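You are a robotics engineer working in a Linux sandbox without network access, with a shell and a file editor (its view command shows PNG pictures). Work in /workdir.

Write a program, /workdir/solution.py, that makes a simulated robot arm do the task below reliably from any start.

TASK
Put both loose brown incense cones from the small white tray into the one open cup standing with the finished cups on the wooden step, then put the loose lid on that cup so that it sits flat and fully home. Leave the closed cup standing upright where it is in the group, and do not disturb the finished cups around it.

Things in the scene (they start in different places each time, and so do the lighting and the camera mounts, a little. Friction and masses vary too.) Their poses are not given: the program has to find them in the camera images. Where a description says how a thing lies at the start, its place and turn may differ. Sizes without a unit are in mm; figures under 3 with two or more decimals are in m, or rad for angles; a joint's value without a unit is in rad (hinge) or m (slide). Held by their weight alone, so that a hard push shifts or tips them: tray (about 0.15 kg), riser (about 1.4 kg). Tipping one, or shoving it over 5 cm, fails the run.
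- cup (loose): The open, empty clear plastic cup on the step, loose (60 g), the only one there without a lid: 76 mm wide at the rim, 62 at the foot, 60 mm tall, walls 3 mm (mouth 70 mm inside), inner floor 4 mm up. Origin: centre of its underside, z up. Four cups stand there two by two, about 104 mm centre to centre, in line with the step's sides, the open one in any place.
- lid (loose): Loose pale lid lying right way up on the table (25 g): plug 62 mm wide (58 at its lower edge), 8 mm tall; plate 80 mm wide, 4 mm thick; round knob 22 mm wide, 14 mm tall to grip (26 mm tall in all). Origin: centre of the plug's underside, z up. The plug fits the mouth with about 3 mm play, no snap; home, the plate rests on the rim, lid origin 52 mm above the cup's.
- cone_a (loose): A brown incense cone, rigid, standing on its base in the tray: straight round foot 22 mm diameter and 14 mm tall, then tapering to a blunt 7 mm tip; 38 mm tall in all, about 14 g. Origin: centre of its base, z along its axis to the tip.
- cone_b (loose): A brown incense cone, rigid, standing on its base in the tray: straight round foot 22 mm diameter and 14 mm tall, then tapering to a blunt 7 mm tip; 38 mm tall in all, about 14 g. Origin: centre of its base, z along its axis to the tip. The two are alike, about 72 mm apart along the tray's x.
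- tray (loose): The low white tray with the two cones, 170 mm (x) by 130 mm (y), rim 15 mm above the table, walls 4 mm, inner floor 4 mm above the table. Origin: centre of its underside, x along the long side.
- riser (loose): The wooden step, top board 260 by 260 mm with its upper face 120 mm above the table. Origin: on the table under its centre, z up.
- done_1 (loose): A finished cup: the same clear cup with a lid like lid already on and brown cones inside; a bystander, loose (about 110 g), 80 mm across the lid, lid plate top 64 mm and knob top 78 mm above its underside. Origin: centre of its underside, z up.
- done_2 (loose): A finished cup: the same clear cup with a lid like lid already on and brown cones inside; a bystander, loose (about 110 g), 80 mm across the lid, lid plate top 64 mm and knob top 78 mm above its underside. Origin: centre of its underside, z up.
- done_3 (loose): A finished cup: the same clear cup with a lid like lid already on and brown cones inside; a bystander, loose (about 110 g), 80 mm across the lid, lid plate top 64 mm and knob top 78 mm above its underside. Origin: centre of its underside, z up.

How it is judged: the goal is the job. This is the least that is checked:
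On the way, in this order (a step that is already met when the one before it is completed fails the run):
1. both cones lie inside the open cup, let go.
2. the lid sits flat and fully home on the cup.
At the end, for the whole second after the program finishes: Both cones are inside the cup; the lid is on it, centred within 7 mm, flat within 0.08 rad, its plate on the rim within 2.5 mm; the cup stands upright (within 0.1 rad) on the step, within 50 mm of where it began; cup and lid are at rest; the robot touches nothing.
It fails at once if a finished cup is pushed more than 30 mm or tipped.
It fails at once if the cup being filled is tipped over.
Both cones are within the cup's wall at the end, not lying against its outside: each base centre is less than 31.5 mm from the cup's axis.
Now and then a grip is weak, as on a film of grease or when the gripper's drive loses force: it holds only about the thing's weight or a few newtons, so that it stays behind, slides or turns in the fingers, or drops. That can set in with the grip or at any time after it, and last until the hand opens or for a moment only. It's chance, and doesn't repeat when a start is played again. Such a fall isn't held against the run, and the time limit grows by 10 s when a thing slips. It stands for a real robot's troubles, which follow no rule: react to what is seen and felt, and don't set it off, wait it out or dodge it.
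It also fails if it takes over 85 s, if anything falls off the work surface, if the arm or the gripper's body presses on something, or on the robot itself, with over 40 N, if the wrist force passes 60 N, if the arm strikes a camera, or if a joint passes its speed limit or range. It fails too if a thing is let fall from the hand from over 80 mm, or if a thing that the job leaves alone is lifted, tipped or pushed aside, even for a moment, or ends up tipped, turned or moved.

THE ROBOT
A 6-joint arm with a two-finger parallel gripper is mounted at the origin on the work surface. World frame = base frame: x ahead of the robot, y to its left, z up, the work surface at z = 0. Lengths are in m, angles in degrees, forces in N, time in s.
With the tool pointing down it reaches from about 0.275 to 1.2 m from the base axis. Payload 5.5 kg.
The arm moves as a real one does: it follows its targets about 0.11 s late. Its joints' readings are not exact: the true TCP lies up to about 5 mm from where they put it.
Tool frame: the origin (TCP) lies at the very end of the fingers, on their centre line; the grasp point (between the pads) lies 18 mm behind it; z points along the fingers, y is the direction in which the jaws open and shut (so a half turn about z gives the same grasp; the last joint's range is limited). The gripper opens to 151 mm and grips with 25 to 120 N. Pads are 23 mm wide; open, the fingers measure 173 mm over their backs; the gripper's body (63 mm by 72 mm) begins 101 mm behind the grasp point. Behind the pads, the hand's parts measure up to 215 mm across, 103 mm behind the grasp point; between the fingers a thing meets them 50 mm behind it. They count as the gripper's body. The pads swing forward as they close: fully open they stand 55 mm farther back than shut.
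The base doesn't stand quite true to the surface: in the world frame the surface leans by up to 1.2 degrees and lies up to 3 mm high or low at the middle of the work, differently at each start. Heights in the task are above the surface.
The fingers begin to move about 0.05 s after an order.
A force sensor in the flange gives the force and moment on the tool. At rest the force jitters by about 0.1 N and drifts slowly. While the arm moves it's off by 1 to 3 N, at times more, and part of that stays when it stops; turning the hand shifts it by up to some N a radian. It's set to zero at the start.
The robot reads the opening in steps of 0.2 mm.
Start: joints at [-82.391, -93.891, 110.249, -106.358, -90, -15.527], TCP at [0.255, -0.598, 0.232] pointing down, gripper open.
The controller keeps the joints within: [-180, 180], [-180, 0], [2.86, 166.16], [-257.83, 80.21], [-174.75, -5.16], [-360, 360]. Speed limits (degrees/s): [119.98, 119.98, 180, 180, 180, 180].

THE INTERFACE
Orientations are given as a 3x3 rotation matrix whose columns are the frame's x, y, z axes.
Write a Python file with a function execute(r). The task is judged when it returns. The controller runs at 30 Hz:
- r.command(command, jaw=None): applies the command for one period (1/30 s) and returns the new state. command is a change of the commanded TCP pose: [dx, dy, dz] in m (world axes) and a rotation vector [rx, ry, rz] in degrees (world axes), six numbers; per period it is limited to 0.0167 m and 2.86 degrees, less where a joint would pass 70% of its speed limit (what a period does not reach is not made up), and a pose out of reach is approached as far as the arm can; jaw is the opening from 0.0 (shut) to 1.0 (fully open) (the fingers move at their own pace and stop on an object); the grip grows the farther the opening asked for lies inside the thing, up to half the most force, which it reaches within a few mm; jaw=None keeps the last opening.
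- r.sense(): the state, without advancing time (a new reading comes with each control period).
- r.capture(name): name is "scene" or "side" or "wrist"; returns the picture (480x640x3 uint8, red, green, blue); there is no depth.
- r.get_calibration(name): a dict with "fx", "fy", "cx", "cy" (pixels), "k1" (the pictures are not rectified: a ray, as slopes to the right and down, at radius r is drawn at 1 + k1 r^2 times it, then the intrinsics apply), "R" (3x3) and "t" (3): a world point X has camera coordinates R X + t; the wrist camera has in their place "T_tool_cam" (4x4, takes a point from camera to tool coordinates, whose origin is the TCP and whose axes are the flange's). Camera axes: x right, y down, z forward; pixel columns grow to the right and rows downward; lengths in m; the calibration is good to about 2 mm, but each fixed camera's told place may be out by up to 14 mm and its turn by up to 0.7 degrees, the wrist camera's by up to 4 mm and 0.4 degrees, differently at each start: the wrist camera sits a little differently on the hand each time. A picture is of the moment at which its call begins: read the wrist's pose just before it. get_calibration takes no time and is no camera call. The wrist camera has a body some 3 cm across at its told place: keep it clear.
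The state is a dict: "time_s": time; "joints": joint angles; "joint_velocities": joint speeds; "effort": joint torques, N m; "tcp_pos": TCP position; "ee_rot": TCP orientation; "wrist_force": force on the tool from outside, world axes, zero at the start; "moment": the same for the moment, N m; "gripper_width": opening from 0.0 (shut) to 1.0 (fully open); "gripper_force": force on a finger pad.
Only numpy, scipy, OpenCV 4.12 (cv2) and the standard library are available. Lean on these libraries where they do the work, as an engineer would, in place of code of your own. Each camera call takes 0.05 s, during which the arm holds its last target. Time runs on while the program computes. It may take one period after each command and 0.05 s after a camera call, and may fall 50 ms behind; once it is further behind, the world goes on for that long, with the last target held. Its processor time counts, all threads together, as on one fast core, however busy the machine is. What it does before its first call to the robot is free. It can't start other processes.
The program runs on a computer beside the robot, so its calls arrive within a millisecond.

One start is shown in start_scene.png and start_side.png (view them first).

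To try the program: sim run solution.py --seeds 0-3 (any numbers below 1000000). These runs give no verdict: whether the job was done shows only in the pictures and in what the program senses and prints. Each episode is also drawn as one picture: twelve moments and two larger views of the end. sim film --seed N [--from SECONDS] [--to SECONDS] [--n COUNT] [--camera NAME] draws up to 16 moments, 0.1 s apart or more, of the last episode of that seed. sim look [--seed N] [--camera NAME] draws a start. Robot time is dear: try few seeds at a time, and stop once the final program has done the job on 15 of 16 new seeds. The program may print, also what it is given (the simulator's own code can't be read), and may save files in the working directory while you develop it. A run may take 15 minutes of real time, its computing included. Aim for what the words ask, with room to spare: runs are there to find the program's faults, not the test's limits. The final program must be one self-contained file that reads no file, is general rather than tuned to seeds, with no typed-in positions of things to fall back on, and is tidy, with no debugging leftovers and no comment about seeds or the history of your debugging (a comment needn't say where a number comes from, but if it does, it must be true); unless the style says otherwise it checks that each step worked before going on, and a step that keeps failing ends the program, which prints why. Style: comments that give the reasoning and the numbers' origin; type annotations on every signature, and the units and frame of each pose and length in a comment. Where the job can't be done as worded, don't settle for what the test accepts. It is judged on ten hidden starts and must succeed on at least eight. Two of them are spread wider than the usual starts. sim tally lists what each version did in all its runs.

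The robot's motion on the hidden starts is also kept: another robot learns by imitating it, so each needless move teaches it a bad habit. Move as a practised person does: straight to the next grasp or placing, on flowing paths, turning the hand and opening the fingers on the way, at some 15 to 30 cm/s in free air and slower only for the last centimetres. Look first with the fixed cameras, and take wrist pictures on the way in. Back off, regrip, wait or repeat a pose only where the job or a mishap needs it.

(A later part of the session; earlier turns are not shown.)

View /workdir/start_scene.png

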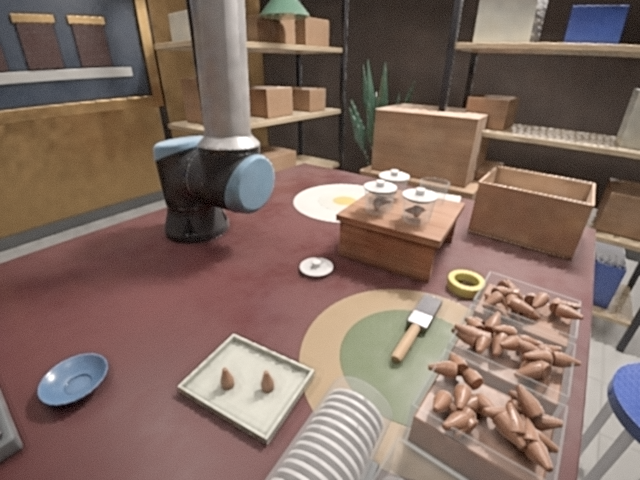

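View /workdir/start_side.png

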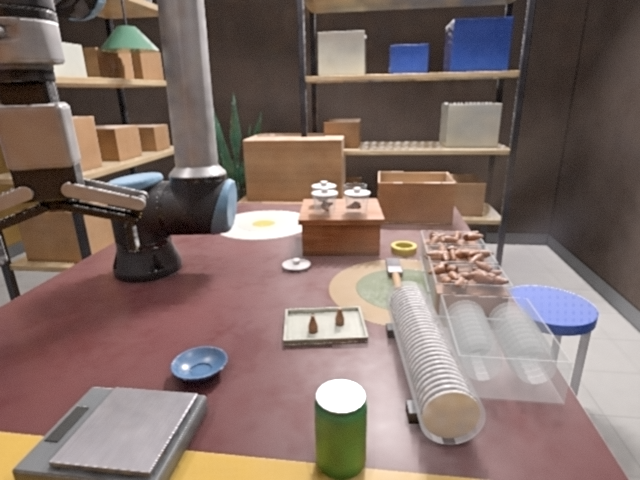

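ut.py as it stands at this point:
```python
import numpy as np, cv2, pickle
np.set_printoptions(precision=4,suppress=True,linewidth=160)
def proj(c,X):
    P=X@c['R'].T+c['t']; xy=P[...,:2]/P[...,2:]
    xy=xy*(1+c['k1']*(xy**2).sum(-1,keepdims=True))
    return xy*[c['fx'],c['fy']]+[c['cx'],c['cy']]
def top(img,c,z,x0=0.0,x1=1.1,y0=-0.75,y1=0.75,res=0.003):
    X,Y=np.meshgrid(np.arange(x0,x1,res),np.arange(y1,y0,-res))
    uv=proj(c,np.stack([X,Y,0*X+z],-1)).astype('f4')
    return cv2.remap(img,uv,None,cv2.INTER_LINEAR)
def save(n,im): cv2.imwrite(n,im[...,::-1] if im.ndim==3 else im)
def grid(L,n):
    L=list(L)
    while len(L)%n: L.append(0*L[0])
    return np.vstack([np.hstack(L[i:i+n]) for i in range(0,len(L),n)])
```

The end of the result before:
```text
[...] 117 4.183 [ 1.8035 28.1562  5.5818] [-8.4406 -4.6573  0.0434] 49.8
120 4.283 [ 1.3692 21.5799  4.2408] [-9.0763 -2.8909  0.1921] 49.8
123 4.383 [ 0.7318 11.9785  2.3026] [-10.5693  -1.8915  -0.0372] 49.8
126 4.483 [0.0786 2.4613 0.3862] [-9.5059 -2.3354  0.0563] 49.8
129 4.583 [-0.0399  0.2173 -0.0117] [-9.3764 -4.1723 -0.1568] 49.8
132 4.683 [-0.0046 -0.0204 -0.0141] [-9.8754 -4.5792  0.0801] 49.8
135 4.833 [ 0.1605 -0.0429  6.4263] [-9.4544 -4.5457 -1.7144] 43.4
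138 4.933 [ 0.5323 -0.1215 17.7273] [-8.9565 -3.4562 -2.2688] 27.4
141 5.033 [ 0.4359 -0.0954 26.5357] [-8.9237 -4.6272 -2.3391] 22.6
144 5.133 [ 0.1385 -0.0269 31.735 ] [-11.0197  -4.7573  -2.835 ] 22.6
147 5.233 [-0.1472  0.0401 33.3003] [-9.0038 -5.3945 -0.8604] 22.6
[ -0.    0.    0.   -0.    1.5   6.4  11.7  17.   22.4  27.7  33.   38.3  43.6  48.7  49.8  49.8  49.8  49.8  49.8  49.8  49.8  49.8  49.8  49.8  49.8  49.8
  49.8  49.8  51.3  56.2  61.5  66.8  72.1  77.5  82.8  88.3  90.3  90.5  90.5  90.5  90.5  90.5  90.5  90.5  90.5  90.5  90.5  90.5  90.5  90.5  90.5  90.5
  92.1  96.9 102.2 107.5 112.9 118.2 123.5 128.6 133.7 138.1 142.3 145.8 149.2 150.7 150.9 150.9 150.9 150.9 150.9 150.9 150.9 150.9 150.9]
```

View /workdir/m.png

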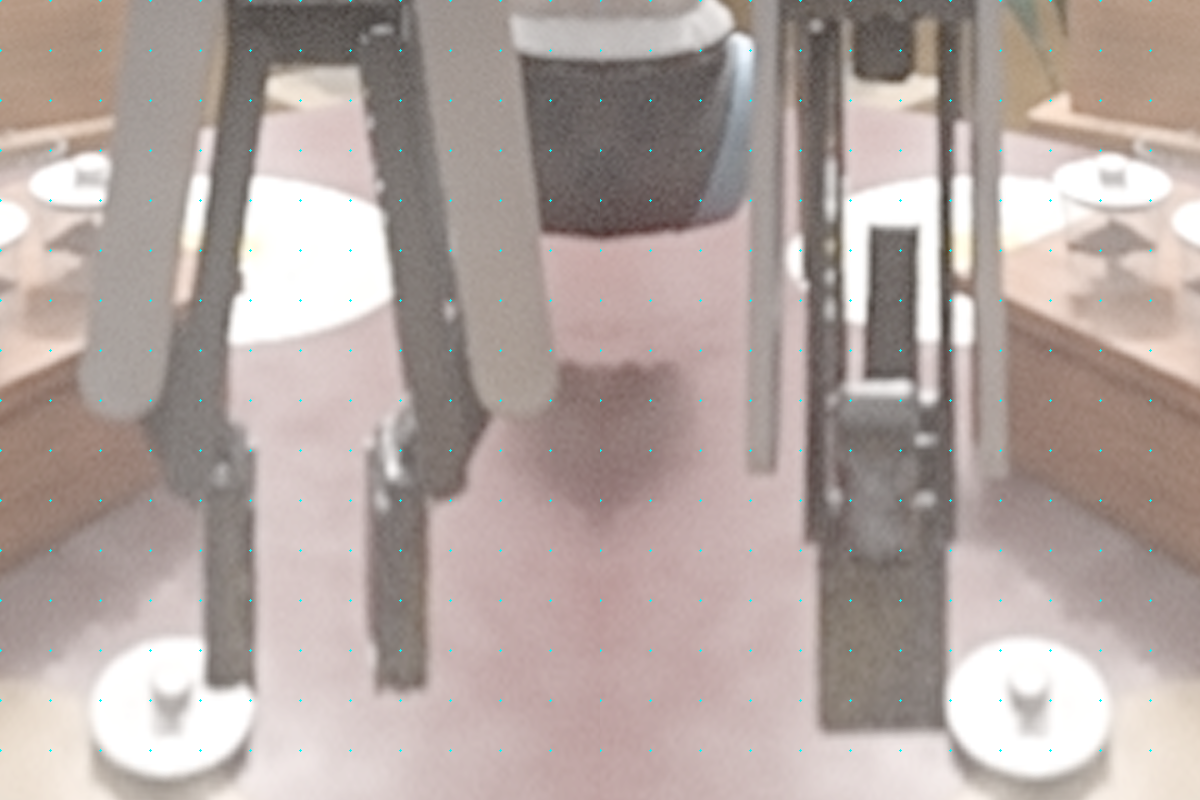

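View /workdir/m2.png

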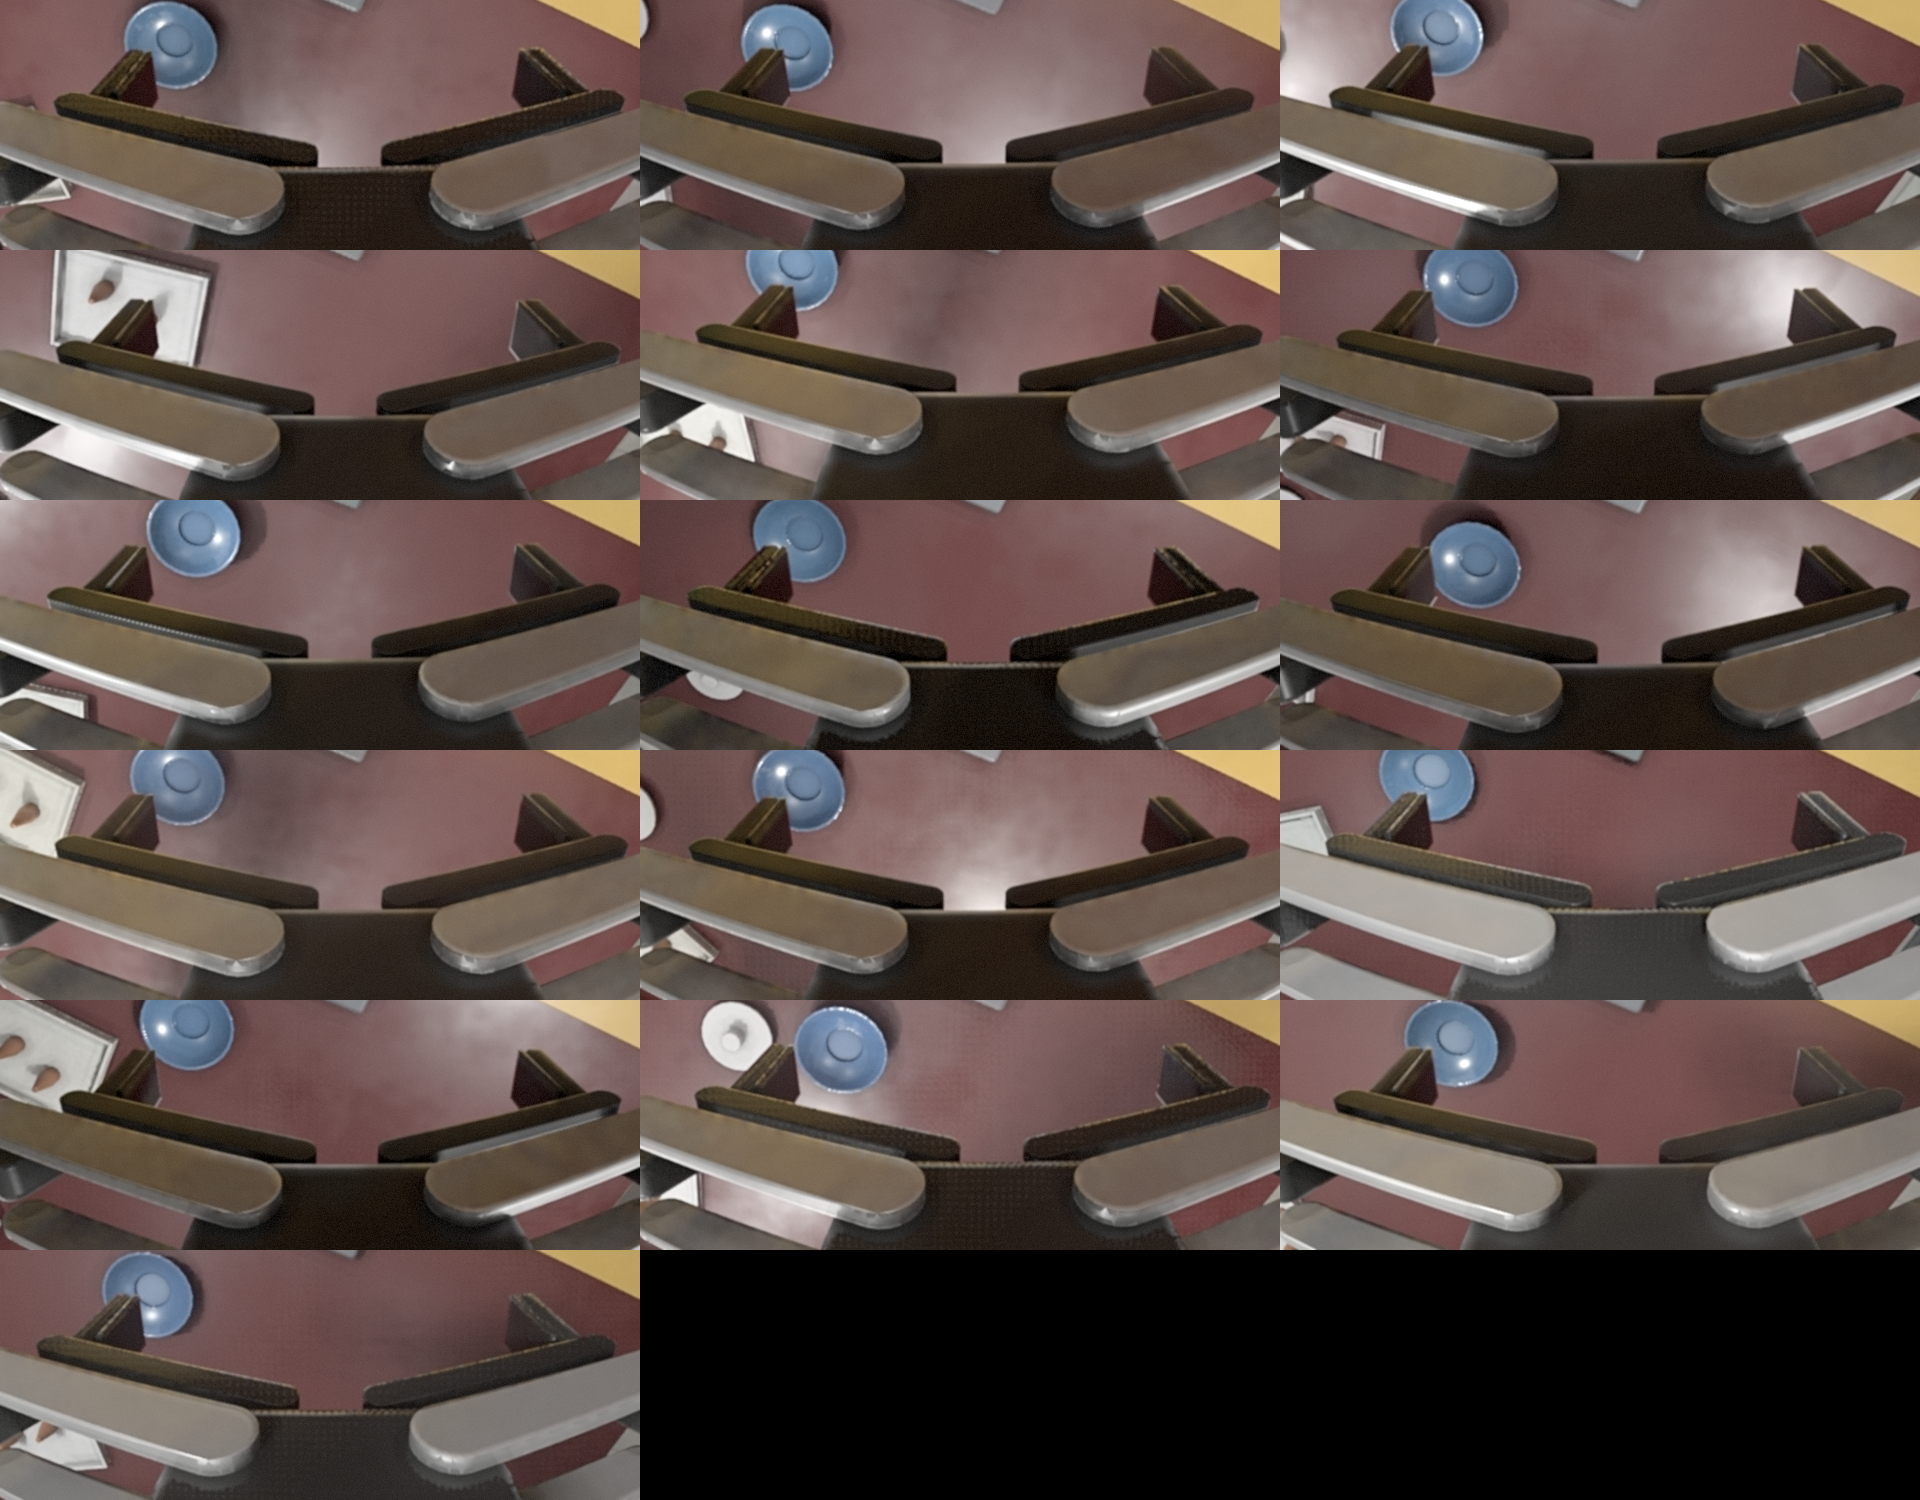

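```bash
cd /workdir; python3 -c "
from ut import *
W=[pickle.load(open(f'data/s{i}.pkl','rb')) for i in range(16)]
im=W[1]['wrist']; c=W[1]['cal_wrist']; T=np.linalg.inv(c['T_tool_cam']); c=dict(c,R=T[:3,:3],t=T[:3,3])
print(proj(c,np.array([[.0115,.0755,-.055],[-.0115,.0755,-.055],[.0115,-.0755,-.055],[-.0115,-.0755,-.055],[.0115,.0865,-.055],[0,0,0]])))
L=[]
for x0 in (30,310):
  z=cv2.resize(im[260:420,x0:x0+320],None,fx=5,fy=5,interpolation=cv2.INTER_CUBIC); z=(255*(z/255.)**.6).astype('u1')
  for x in range(0,320,10):
    for y in range(0,160,10): cv2.circle(z,(x*5+2,y*5+2),1,(0,255,255) if (x%50 or y%50) else (255,255,0),-1 if (x%50 or y%50) else 3)
  L.append(z)
save('m.png',np.vstack(L))
"
```

View /workdir/m.png

```text
[[516.8438 273.0848]
 [508.7986 322.1326]
 [150.1136 273.5003]
 [156.8881 322.8522]
 [542.0276 272.8158]
 [330.2062 251.9444]]
```

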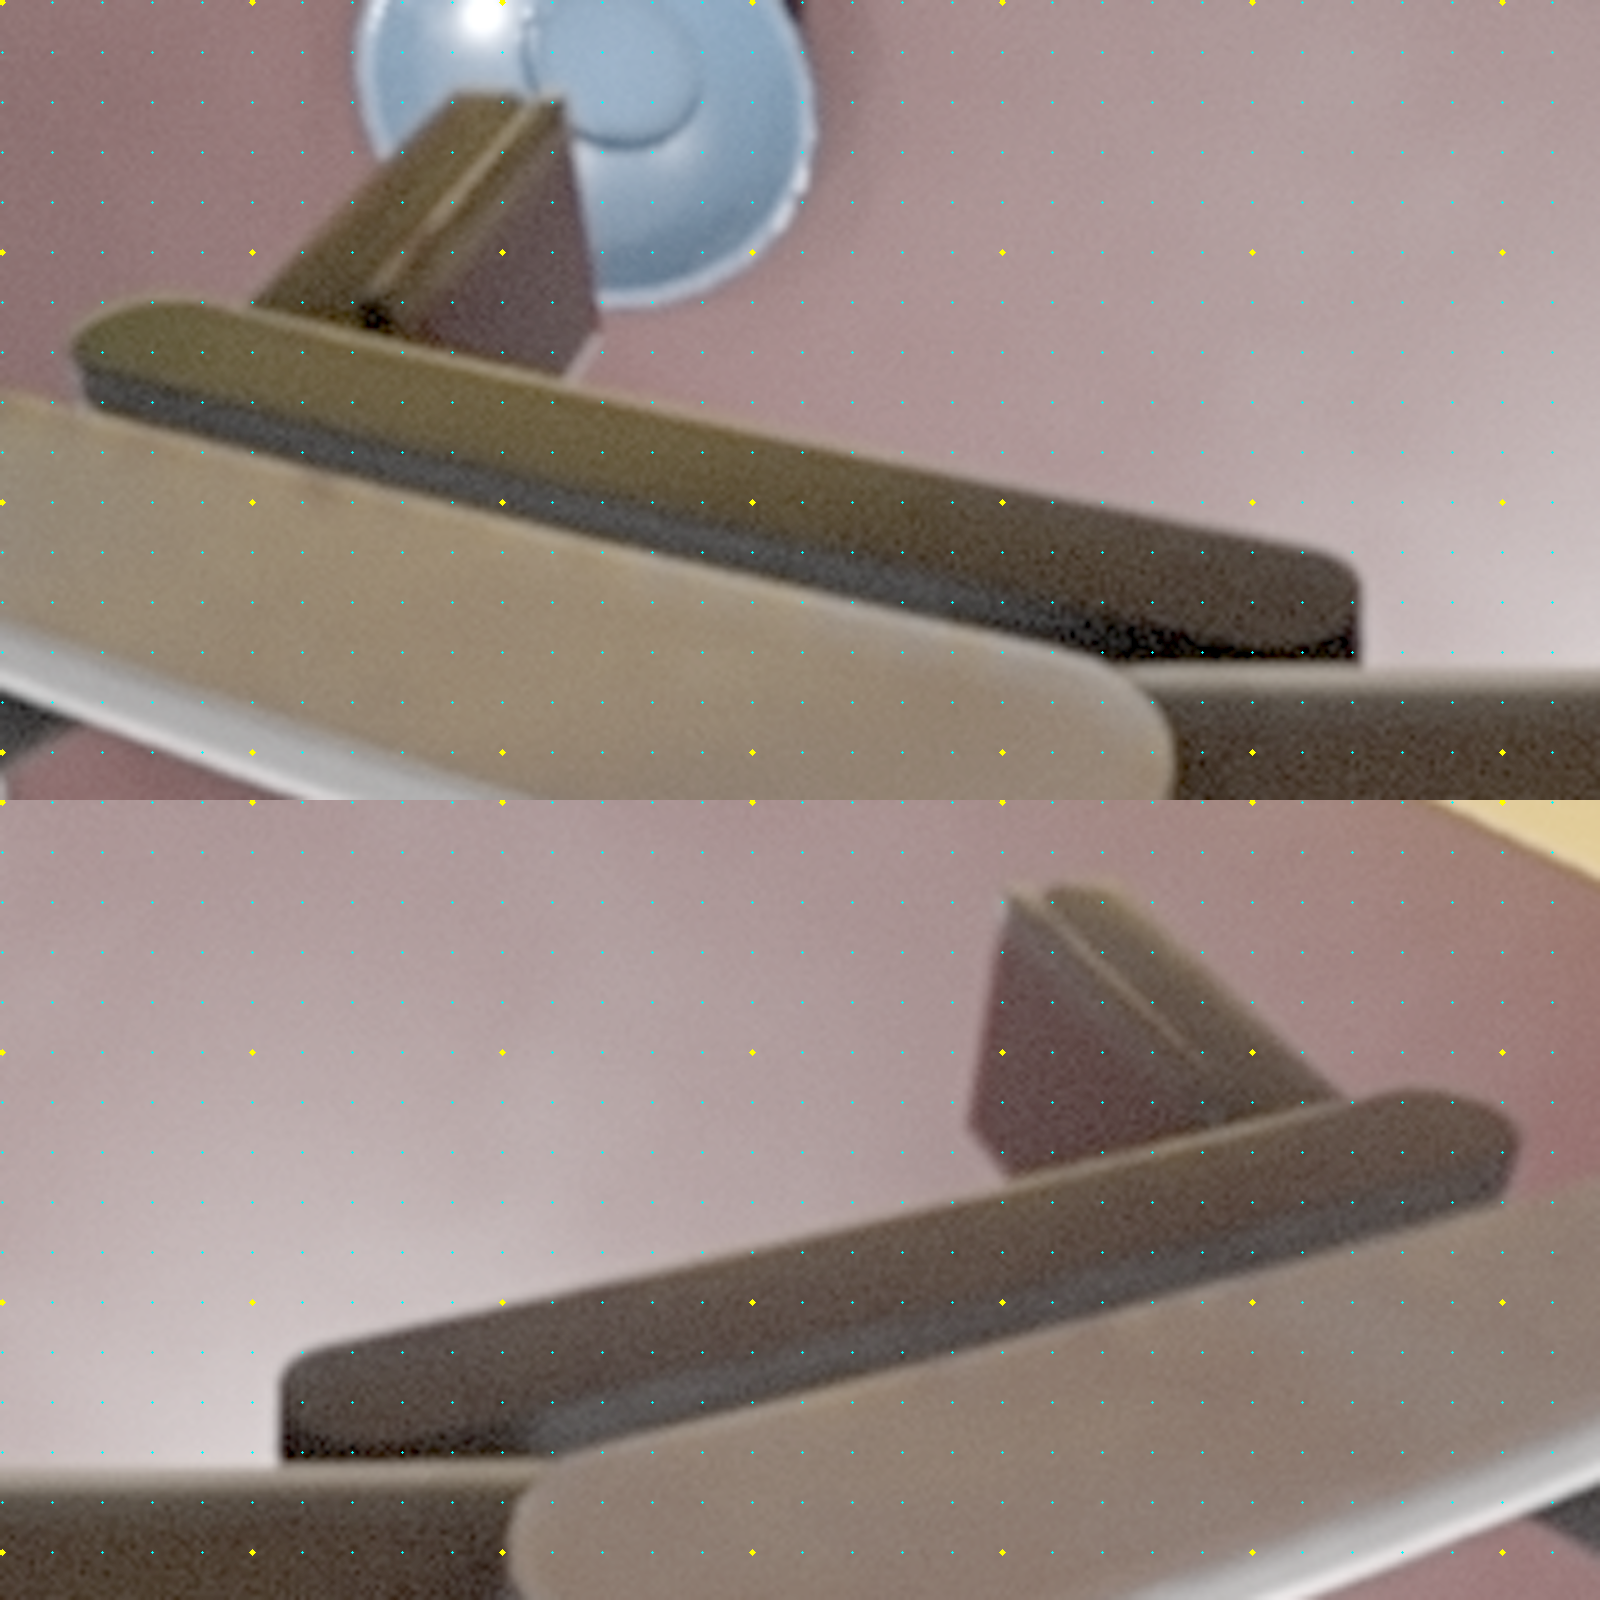

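```bash
cd /workdir; cat > vis.py <<'E'
from __future__ import annotations
from dataclasses import dataclass
from itertools import combinations
from typing import Any, Callable
import cv2
import numpy as np
from scipy.optimize import least_squares
from scipy.spatial.transform import Rotation
cv2.setNumThreads(1)
Array=np.ndarray
UP=np.array([0,0,1.])

@dataclass
class View:
    image: Array
    lens: dict
    rot: Array
    pos: Array
    def project(self, points):
        p=(points-self.pos)@self.rot
        s=p[...,:2]/np.maximum(p[...,2:],1e-3)
        r2=np.minimum((s*s).sum(-1,keepdims=True),2.5)
        return s*(1+self.lens['k1']*r2)*(self.lens['fx'],self.lens['fy'])+(self.lens['cx'],self.lens['cy'])
    def rays(self,px):
        d=(np.asarray(px,float)-(self.lens['cx'],self.lens['cy']))/(self.lens['fx'],self.lens['fy'])
        s=d
        for _ in range(8): s=d/(1+self.lens['k1']*(s*s).sum(-1,keepdims=True))
        return np.concatenate([s,np.ones_like(s[...,:1])],-1)@self.rot.T
    def on_plane(self,px,z):
        r=self.rays(px); return self.pos+r*(z-self.pos[2])/r[...,2:]

def fixed_view(img,c): return View(img,c,c['R'].T,-c['R'].T@c['t'])
def sample(ch,px): return cv2.remap(ch,px.astype(np.float32),None,cv2.INTER_LINEAR,borderMode=cv2.BORDER_REPLICATE)
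def pieces(a,b,n):
    p=np.linspace(a,b,n+1); return np.stack([p[:-1],p[1:]],1)

def find_edges(view,ch,outline,reach):
    px=view.project(outline); mid=px.mean(1); t=px[:,1]-px[:,0]; t/=np.linalg.norm(t,axis=1,keepdims=True)
    n=np.stack([t[:,1],-t[:,0]],1)   # left, seen in the picture
    off=np.arange(-reach-1,reach+1.01,.5)
    prof=sum(sample(ch,mid[:,None]+off[None,:,None]*n[:,None]+k*t[:,None]) for k in(-1.5,0,1.5))/3
    g=prof[:,3:]-prof[:,:-3]; o=(off[3:]+off[:-3])/2
    k=np.argmax((g*(1-.4*(o/reach)**2))[:,1:-1],1)+1; i=np.arange(len(k))
    a,b,c=g[i,k-1],g[i,k],g[i,k+1]
    d=o[k]+.5*np.clip(.5*(c-a)/np.maximum(2*b-a-c,1e-6),-1,1)
    return mid+d[:,None]*n,n,b
E
cat > handcal.py <<'E'
from ut import *
from vis import *
W=[pickle.load(open(f'data/s{i}.pkl','rb')) for i in range(16)]
c=W[1]['cal_wrist'];T=c['T_tool_cam']
v=View(None,c,T[:3,:3],T[:3,3].copy())
P=np.array([[.0115,.0755,-.055],[-.0115,.0755,-.055],[.0115,-.0755,-.055],[-.0115,-.0755,-.055]])
px=np.array([[511,277],[503,326],[142.6,278],[149.6,326]])
f=least_squares(lambda t:(v.project(P-t)-px).ravel(),np.zeros(3)); print(f.x,f.fun)
v.pos+=f.x
def onx(p,x):
    r=v.rays(p); return v.pos+r*(x-v.pos[0])/r[...,:1]
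S=[np.array([[.009,-.0755,-.055],[-.009,-.0755,-.055]]),
 onx([[124,278.3],[140,278.5]],.0115), onx([[85,315],[115,284]],.0115), onx([[155,338.7],[283,367.5]],.0135),onx([[301.7,379],[301.7,389]],.0135)]
# inner end of the link runs along x
S[4][1]=S[4][0]-[.003,0,0]
b=onx([[308,393],[330,393]],.018); b[1]=b[0]*[1,0,1]; S.append(b)
S=np.array(S); N=[8,4,7,16,3,4]
def outline(S):
    L=np.concatenate([pieces(a,b,n) for (a,b),n in zip(S,N)])
    return np.concatenate([L,L[:,::-1]*[1,-1,1]])
idx=np.tile(np.repeat(np.arange(len(N)),N),2)
sig=np.array([.0025]*3+[.004]*3)
def fit(w,O):
    v=View(w['wrist'],c,T[:3,:3],T[:3,3]); ch=np.log(w['wrist'].max(2).astype('f4')+20)
    m=lambda p:Rotation.from_rotvec(p[3:]).apply(O.reshape(-1,3)-v.pos).reshape(O.shape)+v.pos+p[:3]
    p=np.zeros(6)
    for reach in(20,10,4,2):
        e,n,s=find_edges(v,ch,m(p),reach); ok=s>.03
        res=lambda p:((v.project(m(p).mean(1))-e)*n).sum(1)
        p=least_squares(lambda p:np.r_[res(p)[ok]/(reach/3),p/sig],p,loss='cauchy',x_scale=sig).x
    return p,res(p),ok,v.project(m(p).mean(1)),n
for it in range(4):
    O=outline(S); R=[fit(w,O) for w in W]
    r=np.array([x[1] for x in R]); p=np.array([x[0] for x in R])
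    print(np.c_[p[:,:3]*1000,np.degrees(p[:,3:]),np.median(abs(r),1),(abs(r)<1).mean(1)]) if it in(0,3) else 0
    print('mean',p.mean(0)*1000)
    med=np.median(r,0); print([np.round([med[idx==k][:N[k]].mean(),med[idx==k][N[k]:].mean()],2) for k in range(6)])
    if it==3: break
    # move the non-spec segments so that the mean residual and the mean turn vanish
    v0=View(None,c,T[:3,:3],T[:3,3])
    q=p.mean(0)
    def cost(z):
        S2=S.copy(); d=z[:10].reshape(5,2)*1e-3
        S2[2,:,1]+=d[0,0]; S2[3,:,2]+=d[1]; S2[4,:,1]+=d[2,0]; S2[5,:,2]+=d[3,0]; S2[1,:,0]+=d[4,0]*0
        O2=outline(S2); out=[]
        for k,(pp,rr,ok,pr,n) in enumerate(R):
            p2=pp+z[10+6*k:16+6*k]*1e-3
            e=pr-rr[:,None]*n
            X=Rotation.from_rotvec(p2[3:]).apply(O2.mean(1)-v0.pos)+v0.pos+p2[:3]
            out+= [((v0.project(X)-e)*n).sum(1)*ok/.6,p2/sig]
        cost.S=S2
        return np.concatenate(out+[z[:10]*.01])
    z=least_squares(cost,np.zeros(106),loss='soft_l1',max_nfev=15).x; cost(z); S=cost.S
print((S*1000).round(1).tolist())
L=[]
for w,x in zip(W,R):
    im=w['wrist'].copy()
    for q in x[3]: cv2.circle(im,tuple(np.round(q).astype(int)),1,(0,255,0),-1)
    L.append(im[250:420])
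save('m.png',grid(L,3))
E
python3 handcal.py
```

View /workdir/m.png

```text
[0.0012 0.0029 0.0012] [-0.1013 -0.0087  0.0033  0.1164 -0.0137 -0.6914  0.1124  0.6168]
[[-1.5374  1.6712 -1.7561  0.1857 -0.2011  0.2609  0.4128  0.7619]
 [-2.0792 -3.1169 -1.9636 -0.0173  0.3808 -0.0755  0.4538  0.8333]
 [ 0.3487 -0.0758 -3.1582  0.0106  0.1839  0.0071  0.3693  0.8214]
 [-2.6683 -0.2239 -1.0633 -0.3413  0.081   0.1531  0.3291  0.8095]
 [ 1.9357  0.7109  0.1847 -0.1433  0.4918  0.2501  0.3852  0.8095]
 [ 0.669  -0.3466  1.5459  0.1084  0.1936 -0.2284  0.2612  0.881 ]
 [ 0.7518 -2.0247 -1.5062 -0.156  -0.3289 -0.2545  0.4624  0.7976]
 [-1.8348 -1.9164 -2.7071 -0.3151  0.5289  0.344   0.3313  0.7857]
 [-0.8151  0.9722 -4.5173  0.0476  0.5281 -0.0982  0.332   0.8571]
 [-2.0405  1.1164 -3.0295 -0.1325  1.0169  0.0676  0.3655  0.8333]
 [-2.5491 -2.6529  0.5432  0.0635  0.2296 -0.0175  0.3022  0.8929]
 [ 0.6245  0.1472 -3.7471  0.1484  0.3892  0.2526  0.3449  0.7976]
 [-3.0403  0.3579 -0.5429 -0.2326  0.1809  0.0468  0.3175  0.881 ]
 [ 0.0746  0.9747 -3.2699 -0.403   0.1288  0.1169  0.2991  0.8095]
 [-1.7037  0.6786 -2.107  -0.012   0.1539 -0.0149  0.3436  0.8333]
 [ 0.9649 -3.3789 -3.4417  0.0759 -0.0244  0.142   0.4156  0.7619]]
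mean [-0.8062 -0.4442 -1.9085 -1.2142  4.2903  1.0386]
[array([-0.08,  0.14]), array([-0.03,  0.15]), array([-0.09,  0.77]), array([-0.02, -0.26]), array([0.23, 0.37]), array([1.9 , 1.89])]
mean [-0.5701 -0.4272 -1.8853 -0.881   4.093   0.7207]
[array([-0.11,  0.19]), array([0.31, 0.49]), array([-0.16,  0.89]), array([ 0.03, -0.21]), array([-0.17,  0.02]), array([0.57, 0.32])]
mean [-0.0811 -0.4082 -1.6416 -0.7682  0.4914  0.8684]
[array([-0.21,  0.15]), array([0.1 , 0.33]), array([-0.28,  0.7 ]), array([ 0.14, -0.12]), array([-0.12,  0.06]), array([ 0.09, -0.1 ])]
[[-2.1998  1.69   -2.4813  0.2627  0.2475  0.1153  0.3012  0.9048]
 [-1.2389 -2.9113 -1.7383  0.0598  0.1248 -0.0727  0.2337  0.9762]
 [ 1.4504 -0.066  -2.6405  0.0217 -0.2115  0.0289  0.2969  0.9643]
 [-1.8661 -0.1872 -0.702  -0.3315 -0.1798  0.1882  0.1859  0.9286]
 [ 2.6891  0.8119  0.4242 -0.0988  0.2666  0.2543  0.2038  0.9167]
 [ 1.3267 -0.3421  1.7173  0.1215  0.0202 -0.2283  0.0973  0.9643]
 [ 1.0896 -1.9864 -1.3765 -0.1305 -0.3798 -0.2648  0.2115  0.9643]
 [-1.1932 -1.8587 -2.4581 -0.2877  0.3421  0.3389  0.2752  0.9048]
 [ 0.5894  0.9007 -3.879   0.0546  0.0088 -0.1542  0.1635  0.9167]
 [ 0.0244  1.13   -2.03   -0.1139  0.192   0.0612  0.2391  0.9286]
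 [-1.9752 -2.469   0.6768  0.1398  0.076  -0.0283  0.2243  0.9405]
 [ 1.2121  0.1802 -3.4915  0.1717  0.222   0.2498  0.1911  0.9524]
 [-2.0531  0.2914 -0.1722 -0.2489 -0.1359  0.0422  0.1524  0.9762]
 [-0.0243  0.9074 -3.4523 -0.4111  0.3009  0.0861  0.2332  0.8929]
 [-0.1639  0.748  -1.3313 -0.0038 -0.4524  0.0493  0.2957  0.869 ]
 [ 1.2629 -3.3699 -3.3092  0.0928 -0.0674  0.1305  0.2024  0.8452]]
mean [-0.0669 -0.4082 -1.6402 -0.7653  0.4082  0.869 ]
[array([-0.21,  0.15]), array([0.1 , 0.39]), array([-0.28,  0.71]), array([ 0.14, -0.12]), array([-0.1 ,  0.07]), array([ 0.09, -0.14])]
[[[9.0, -75.5, -55.0], [-9.0, -75.5, -55.0]], [[11.5, -82.9, -56.2], [11.5, -76.1, -56.2]], [[11.5, -84.2, -87.2], [11.5, -84.1, -61.7]], [[13.5, -53.3, -105.2], [13.5, -13.5, -118.4]], [[13.5, -8.3, -123.4], [10.5, -8.3, -123.4]], [[18.0, -6.4, -136.3], [18.0, -0.0, -136.3]]]
```

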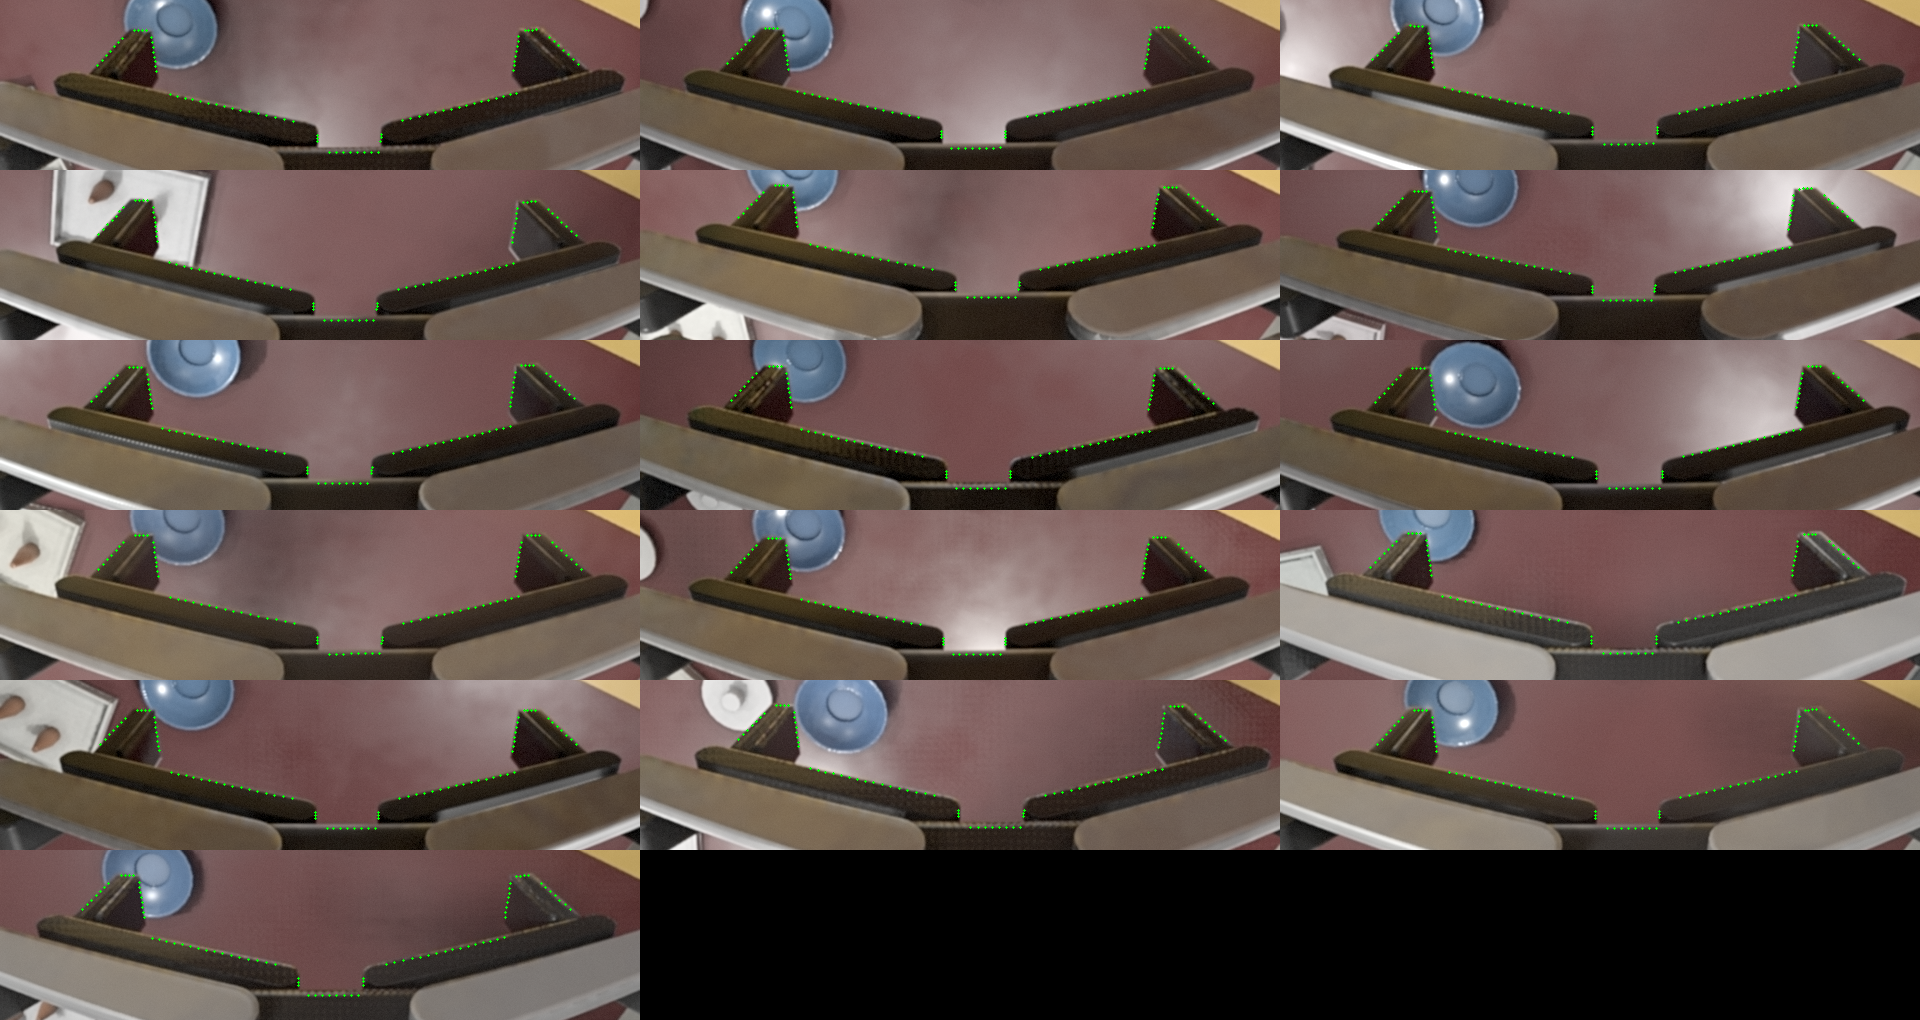

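```bash
cd /workdir; cat >> vis.py <<'E'

class Plan:
    def __init__(self,view,low,high,z,step):
        self.low,self.step,self.z=np.asarray(low,float),step,z
        x,y=np.meshgrid(np.arange(low[0],high[0],step),np.arange(low[1],high[1],step))
        self.px=view.project(np.dstack([x,y,np.full_like(x,z)]))
        self.image=sample(view.image,self.px).astype(np.float32)
        self.seen=((self.px>2)&(self.px<(637,477))).all(-1)
    def world(self,cell): return np.append(self.low+np.asarray(cell)*self.step,self.z)
    def cell(self,p): return (p[...,:2]-self.low)/self.step
    def slopes(self,ch,soft):
        ch=cv2.GaussianBlur(ch,(0,0),.7)
        g=np.dstack([cv2.Sobel(ch,-1,1,0,scale=1/8),cv2.Sobel(ch,-1,0,1,scale=1/8)])
        return g*(self.seen/(np.linalg.norm(g,axis=2)+soft))[...,None].astype(np.float32)
    def match(self,slopes,outline):
        mid=outline.mean(1)[:,:2]/self.step; t=(outline[:,1]-outline[:,0])[:,:2]; t/=np.linalg.norm(t,axis=1,keepdims=True)
        h=int(np.abs(mid).max()+1.5); k=np.zeros((2*h+1,2*h+1,2),np.float32); c=np.rint(mid).astype(int)+h
        np.add.at(k,(c[:,1],c[:,0]),np.stack([-t[:,1],t[:,0]],1)/len(t))
        return sum(cv2.filter2D(slopes[...,i],-1,k[...,i],borderType=cv2.BORDER_CONSTANT) for i in(0,1))
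    def peaks(self,score,count,apart):
        score=score.copy(); out=[]
        for _ in range(count):
            _,v,_,at=cv2.minMaxLoc(score); out.append((v,self.world(at))); cv2.circle(score,at,int(apart/self.step),-9,-1)
        return out
def circle(r,n=48):
    a=np.linspace(0,2*np.pi,n+1); p=np.stack([r*np.cos(a),r*np.sin(a),0*a],1); return np.stack([p[:-1],p[1:]],1)
def pale(im): return np.log(im.min(2).astype(np.float32)+20)
def warm(im):
    im=im.astype(np.float32)+10
    return np.log(im[...,0]/im[...,2])
def spread(im): return np.log((im.max(2)+10.)/(im.min(2)+10.)).astype(np.float32)
def rz(a): return Rotation.from_rotvec([0,0,a]).as_matrix()
def lid_score(plan):
    s=plan.match(plan.slopes(pale(plan.image),.03),circle(.04))
    d=cv2.getStructuringElement(cv2.MORPH_ELLIPSE,(int(.03/plan.step)*2+1,)*2).astype(np.float32)
    return s-2*np.maximum(cv2.filter2D(spread(plan.image),-1,d/d.sum())-.1,0)
E
cat > fx.py <<'E'
from ut import *
from vis import *
import time
L=[];M=[]
for i in range(16):
    d=pickle.load(open(f'data/s{i}.pkl','rb')); v=fixed_view(d['scene'],d['cal_scene']); v2=fixed_view(d['side'],d['cal_side'])
    t0=time.process_time()
    pl=Plan(v,(.2,-.6),(.9,.4),.012,.004); sl=pl.slopes(pale(pl.image),.03)
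    C=np.array([[.085,-.065,0],[.085,.065,0],[-.085,.065,0],[-.085,-.065,0]]); rect=np.concatenate([pieces(C[k-1],C[k],25) for k in range(4)])
    sc=np.array([pl.match(sl,rect@rz(a).T) for a in np.radians(np.arange(0,180,5))])
    tp=pl.peaks(sc.max(0),2,.1); t1=time.process_time()
    pl2=Plan(v,(.2,-.6),(.9,.4),.012,.0025); lp=pl2.peaks(lid_score(pl2),3,.05); t2=time.process_time()
    print(i,'tray',[(round(a,2),b[:2].round(3).tolist()) for a,b in tp],'lid',[(round(a,2),b[:2].round(3).tolist()) for a,b in lp],round(t1-t0,3),round(t2-t1,3))
    for vv in (v,v2):
      p3=Plan(vv,(.2,0),(.9,.7),.184,.003); s=lid_score(p3); cp=p3.peaks(s,5,.05)
      print('    cups',[(round(a,2),b[:2].round(3).tolist()) for a,b in cp])
      im=p3.image.astype('u1').copy()
      for k,(a,b) in enumerate(cp): cv2.circle(im,tuple(p3.cell(b).astype(int)),13,(0,255,0) if k<3 else (255,0,0),1)
      L.append(im[::-1])
save('m.png',grid(L,8))
E
python3 fx.py
```

View /workdir/m.png

```text
0 tray [(0.58, [0.52, -0.18]), (0.41, [0.58, -0.008])] lid [(0.71, [0.535, 0.03]), (0.39, [0.25, 0.353]), (0.37, [0.708, -0.285])] 0.4 0.1
    cups [(0.53, [0.647, 0.333]), (0.5, [0.572, 0.393]), (0.45, [0.554, 0.279]), (0.43, [0.446, 0.051]), (0.41, [0.443, 0.312])]
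    cups [(0.53, [0.569, 0.258]), (0.5, [0.587, 0.381]), (0.49, [0.467, 0.285]), (0.38, [0.461, 0.333]), (0.32, [0.584, 0.429])]
1 tray [(0.67, [0.572, -0.128]), (0.47, [0.54, 0.188])] lid [(0.9, [0.595, -0.377]), (0.44, [0.712, -0.2]), (0.38, [0.72, -0.267])] 0.385 0.09
    cups [(0.68, [0.539, 0.282]), (0.67, [0.563, 0.18]), (0.63, [0.44, 0.258]), (0.48, [0.644, 0.219]), (0.39, [0.419, 0.123])]
    cups [(0.66, [0.569, 0.141]), (0.63, [0.449, 0.228]), (0.62, [0.545, 0.237]), (0.23, [0.572, 0.189]), (0.21, [0.572, 0.093])]
2 tray [(0.8, [0.576, -0.1]), (0.43, [0.836, 0.216])] lid [(0.92, [0.6, -0.32]), (0.38, [0.633, -0.088]), (0.38, [0.73, -0.207])] 0.294 0.069
    cups [(0.75, [0.347, 0.201]), (0.73, [0.437, 0.315]), (0.73, [0.344, 0.3]), (0.41, [0.638, 0.252]), (0.34, [0.65, 0.183])]
    cups [(0.66, [0.359, 0.138]), (0.64, [0.452, 0.246]), (0.63, [0.359, 0.231]), (0.34, [0.464, 0.132]), (0.26, [0.455, 0.198])]
3 tray [(0.88, [0.416, -0.376]), (0.42, [0.768, 0.056])] lid [(0.84, [0.535, 0.05]), (0.45, [0.232, 0.312]), (0.42, [0.465, -0.355])] 0.267 0.06
    cups [(0.61, [0.479, 0.315]), (0.61, [0.377, 0.336]), (0.57, [0.503, 0.426]), (0.39, [0.377, 0.15]), (0.38, [0.407, 0.06])]
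    cups [(0.51, [0.398, 0.318]), (0.5, [0.497, 0.309]), (0.45, [0.521, 0.486]), (0.41, [0.515, 0.42]), (0.4, [0.389, 0.366])]
4 tray [(0.78, [0.46, -0.152]), (0.4, [0.74, -0.204])] lid [(0.79, [0.655, 0.028]), (0.44, [0.432, -0.215]), (0.37, [0.728, -0.172])] 0.263 0.063
    cups [(0.59, [0.461, 0.312]), (0.56, [0.353, 0.324]), (0.52, [0.362, 0.438]), (0.49, [0.659, 0.267]), (0.45, [0.398, 0.048])]
    cups [(0.51, [0.605, 0.078]), (0.5, [0.452, 0.351]), (0.5, [0.344, 0.36]), (0.41, [0.371, 0.042]), (0.4, [0.344, 0.489])]
5 tray [(0.65, [0.464, -0.124]), (0.55, [0.828, 0.216])] lid [(0.82, [0.49, 0.025]), (0.42, [0.69, -0.197]), (0.42, [0.502, -0.08])] 0.307 0.064
    cups [(0.66, [0.587, 0.432]), (0.63, [0.56, 0.333]), (0.62, [0.452, 0.357]), (0.46, [0.485, 0.051]), (0.43, [0.431, 0.222])]
    cups [(0.58, [0.593, 0.417]), (0.56, [0.569, 0.312]), (0.55, [0.464, 0.345]), (0.3, [0.59, 0.465]), (0.26, [0.467, 0.393])]
6 tray [(0.67, [0.472, -0.068]), (0.5, [0.84, -0.08])] lid [(0.88, [0.373, -0.285]), (0.44, [0.432, -0.125]), (0.41, [0.72, -0.187])] 0.259 0.069
    cups [(0.56, [0.359, 0.318]), (0.55, [0.467, 0.321]), (0.52, [0.356, 0.432]), (0.41, [0.647, 0.246]), (0.32, [0.386, 0.273])]
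    cups [(0.54, [0.359, 0.324]), (0.54, [0.464, 0.33]), (0.48, [0.353, 0.444]), (0.33, [0.458, 0.378]), (0.3, [0.347, 0.492])]
7 tray [(0.85, [0.54, 0.02]), (0.4, [0.848, -0.092])] lid [(0.89, [0.448, -0.21]), (0.53, [0.51, -0.037]), (0.46, [0.712, -0.202])] 0.268 0.064
    cups [(0.69, [0.566, 0.318]), (0.68, [0.464, 0.225]), (0.66, [0.47, 0.321]), (0.5, [0.452, 0.108]), (0.37, [0.446, 0.06])]
    cups [(0.64, [0.542, 0.312]), (0.56, [0.44, 0.222]), (0.49, [0.446, 0.321]), (0.29, [0.572, 0.111]), (0.28, [0.569, 0.171])]
8 tray [(0.75, [0.564, -0.176]), (0.49, [0.84, 0.224])] lid [(0.84, [0.448, 0.015]), (0.49, [0.705, -0.192]), (0.41, [0.712, -0.248])] 0.262 0.076
    cups [(0.64, [0.371, 0.312]), (0.64, [0.473, 0.33]), (0.63, [0.383, 0.207]), (0.49, [0.587, 0.279]), (0.48, [0.362, 0.117])]
    cups [(0.61, [0.401, 0.21]), (0.59, [0.389, 0.318]), (0.58, [0.491, 0.33]), (0.22, [0.401, 0.27]), (0.18, [0.485, 0.378])]
9 tray [(0.79, [0.54, -0.332]), (0.46, [0.832, 0.216])] lid [(0.73, [0.615, 0.005]), (0.38, [0.598, -0.32]), (0.38, [0.703, -0.277])] 0.296 0.061
    cups [(0.65, [0.506, 0.264]), (0.61, [0.404, 0.255]), (0.59, [0.386, 0.357]), (0.47, [0.665, 0.249]), (0.43, [0.401, 0.162])]
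    cups [(0.62, [0.509, 0.243]), (0.61, [0.41, 0.237]), (0.59, [0.389, 0.345]), (0.31, [0.506, 0.291]), (0.25, [0.401, 0.297])]
10 tray [(0.55, [0.544, 0.276]), (0.5, [0.52, -0.116])] lid [(0.89, [0.57, -0.308]), (0.41, [0.51, -0.078]), (0.4, [0.715, -0.275])] 0.243 0.058
    cups [(0.55, [0.503, 0.255]), (0.48, [0.485, 0.138]), (0.45, [0.605, 0.225]), (0.44, [0.647, 0.258]), (0.41, [0.593, 0.288])]
    cups [(0.55, [0.602, 0.282]), (0.53, [0.569, 0.144]), (0.51, [0.479, 0.186]), (0.48, [0.497, 0.306]), (0.3, [0.419, 0.027])]
11 tray [(0.85, [0.536, -0.248]), (0.43, [0.844, -0.088])] lid [(0.89, [0.663, -0.057]), (0.44, [0.515, -0.302]), (0.43, [0.715, -0.227])] 0.24 0.058
    cups [(0.77, [0.548, 0.312]), (0.73, [0.53, 0.213]), (0.71, [0.623, 0.198]), (0.46, [0.641, 0.246]), (0.37, [0.428, 0.156])]
    cups [(0.62, [0.596, 0.231]), (0.61, [0.494, 0.243]), (0.56, [0.515, 0.348]), (0.4, [0.614, 0.321]), (0.33, [0.518, 0.3])]
12 tray [(0.84, [0.512, -0.352]), (0.48, [0.836, -0.096])] lid [(0.88, [0.56, -0.057]), (0.49, [0.483, -0.377]), (0.4, [0.708, -0.292])] 0.239 0.063
    cups [(0.72, [0.41, 0.228]), (0.71, [0.422, 0.327]), (0.65, [0.506, 0.21]), (0.52, [0.398, 0.141]), (0.42, [0.632, 0.246])]
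    cups [(0.54, [0.41, 0.381]), (0.43, [0.398, 0.276]), (0.4, [0.5, 0.264]), (0.23, [0.245, 0.027]), (0.16, [0.419, 0.333])]
13 tray [(0.79, [0.52, -0.116]), (0.51, [0.54, 0.288])] lid [(0.91, [0.445, -0.395]), (0.45, [0.48, -0.165]), (0.4, [0.708, -0.295])] 0.245 0.058
    cups [(0.78, [0.608, 0.138]), (0.53, [0.506, 0.156]), (0.45, [0.665, 0.267]), (0.36, [0.605, 0.252]), (0.33, [0.461, 0.195])]
    cups [(0.54, [0.611, 0.162]), (0.53, [0.503, 0.192]), (0.49, [0.623, 0.27]), (0.37, [0.668, 0.039]), (0.32, [0.557, 0.078])]
14 tray [(0.74, [0.496, -0.032]), (0.44, [0.832, 0.076])] lid [(0.88, [0.588, -0.252]), (0.47, [0.238, 0.308]), (0.42, [0.438, -0.03])] 0.258 0.067
    cups [(0.67, [0.413, 0.279]), (0.65, [0.392, 0.384]), (0.62, [0.494, 0.405]), (0.46, [0.392, 0.159]), (0.35, [0.413, 0.336])]
    cups [(0.65, [0.503, 0.315]), (0.65, [0.425, 0.198]), (0.61, [0.407, 0.294]), (0.24, [0.416, 0.246]), (0.24, [0.434, 0.15])]
15 tray [(0.81, [0.48, -0.172]), (0.4, [0.84, -0.08])] lid [(0.85, [0.608, -0.088]), (0.45, [0.71, -0.202]), (0.44, [0.342, 0.34])] 0.252 0.068
    cups [(0.66, [0.644, 0.225]), (0.64, [0.665, 0.33]), (0.62, [0.566, 0.357]), (0.34, [0.458, 0.162]), (0.33, [0.413, 0.138])]
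    cups [(0.59, [0.569, 0.348]), (0.58, [0.644, 0.213]), (0.56, [0.665, 0.321]), (0.37, [0.566, 0.396]), (0.3, [0.668, 0.273])]
```

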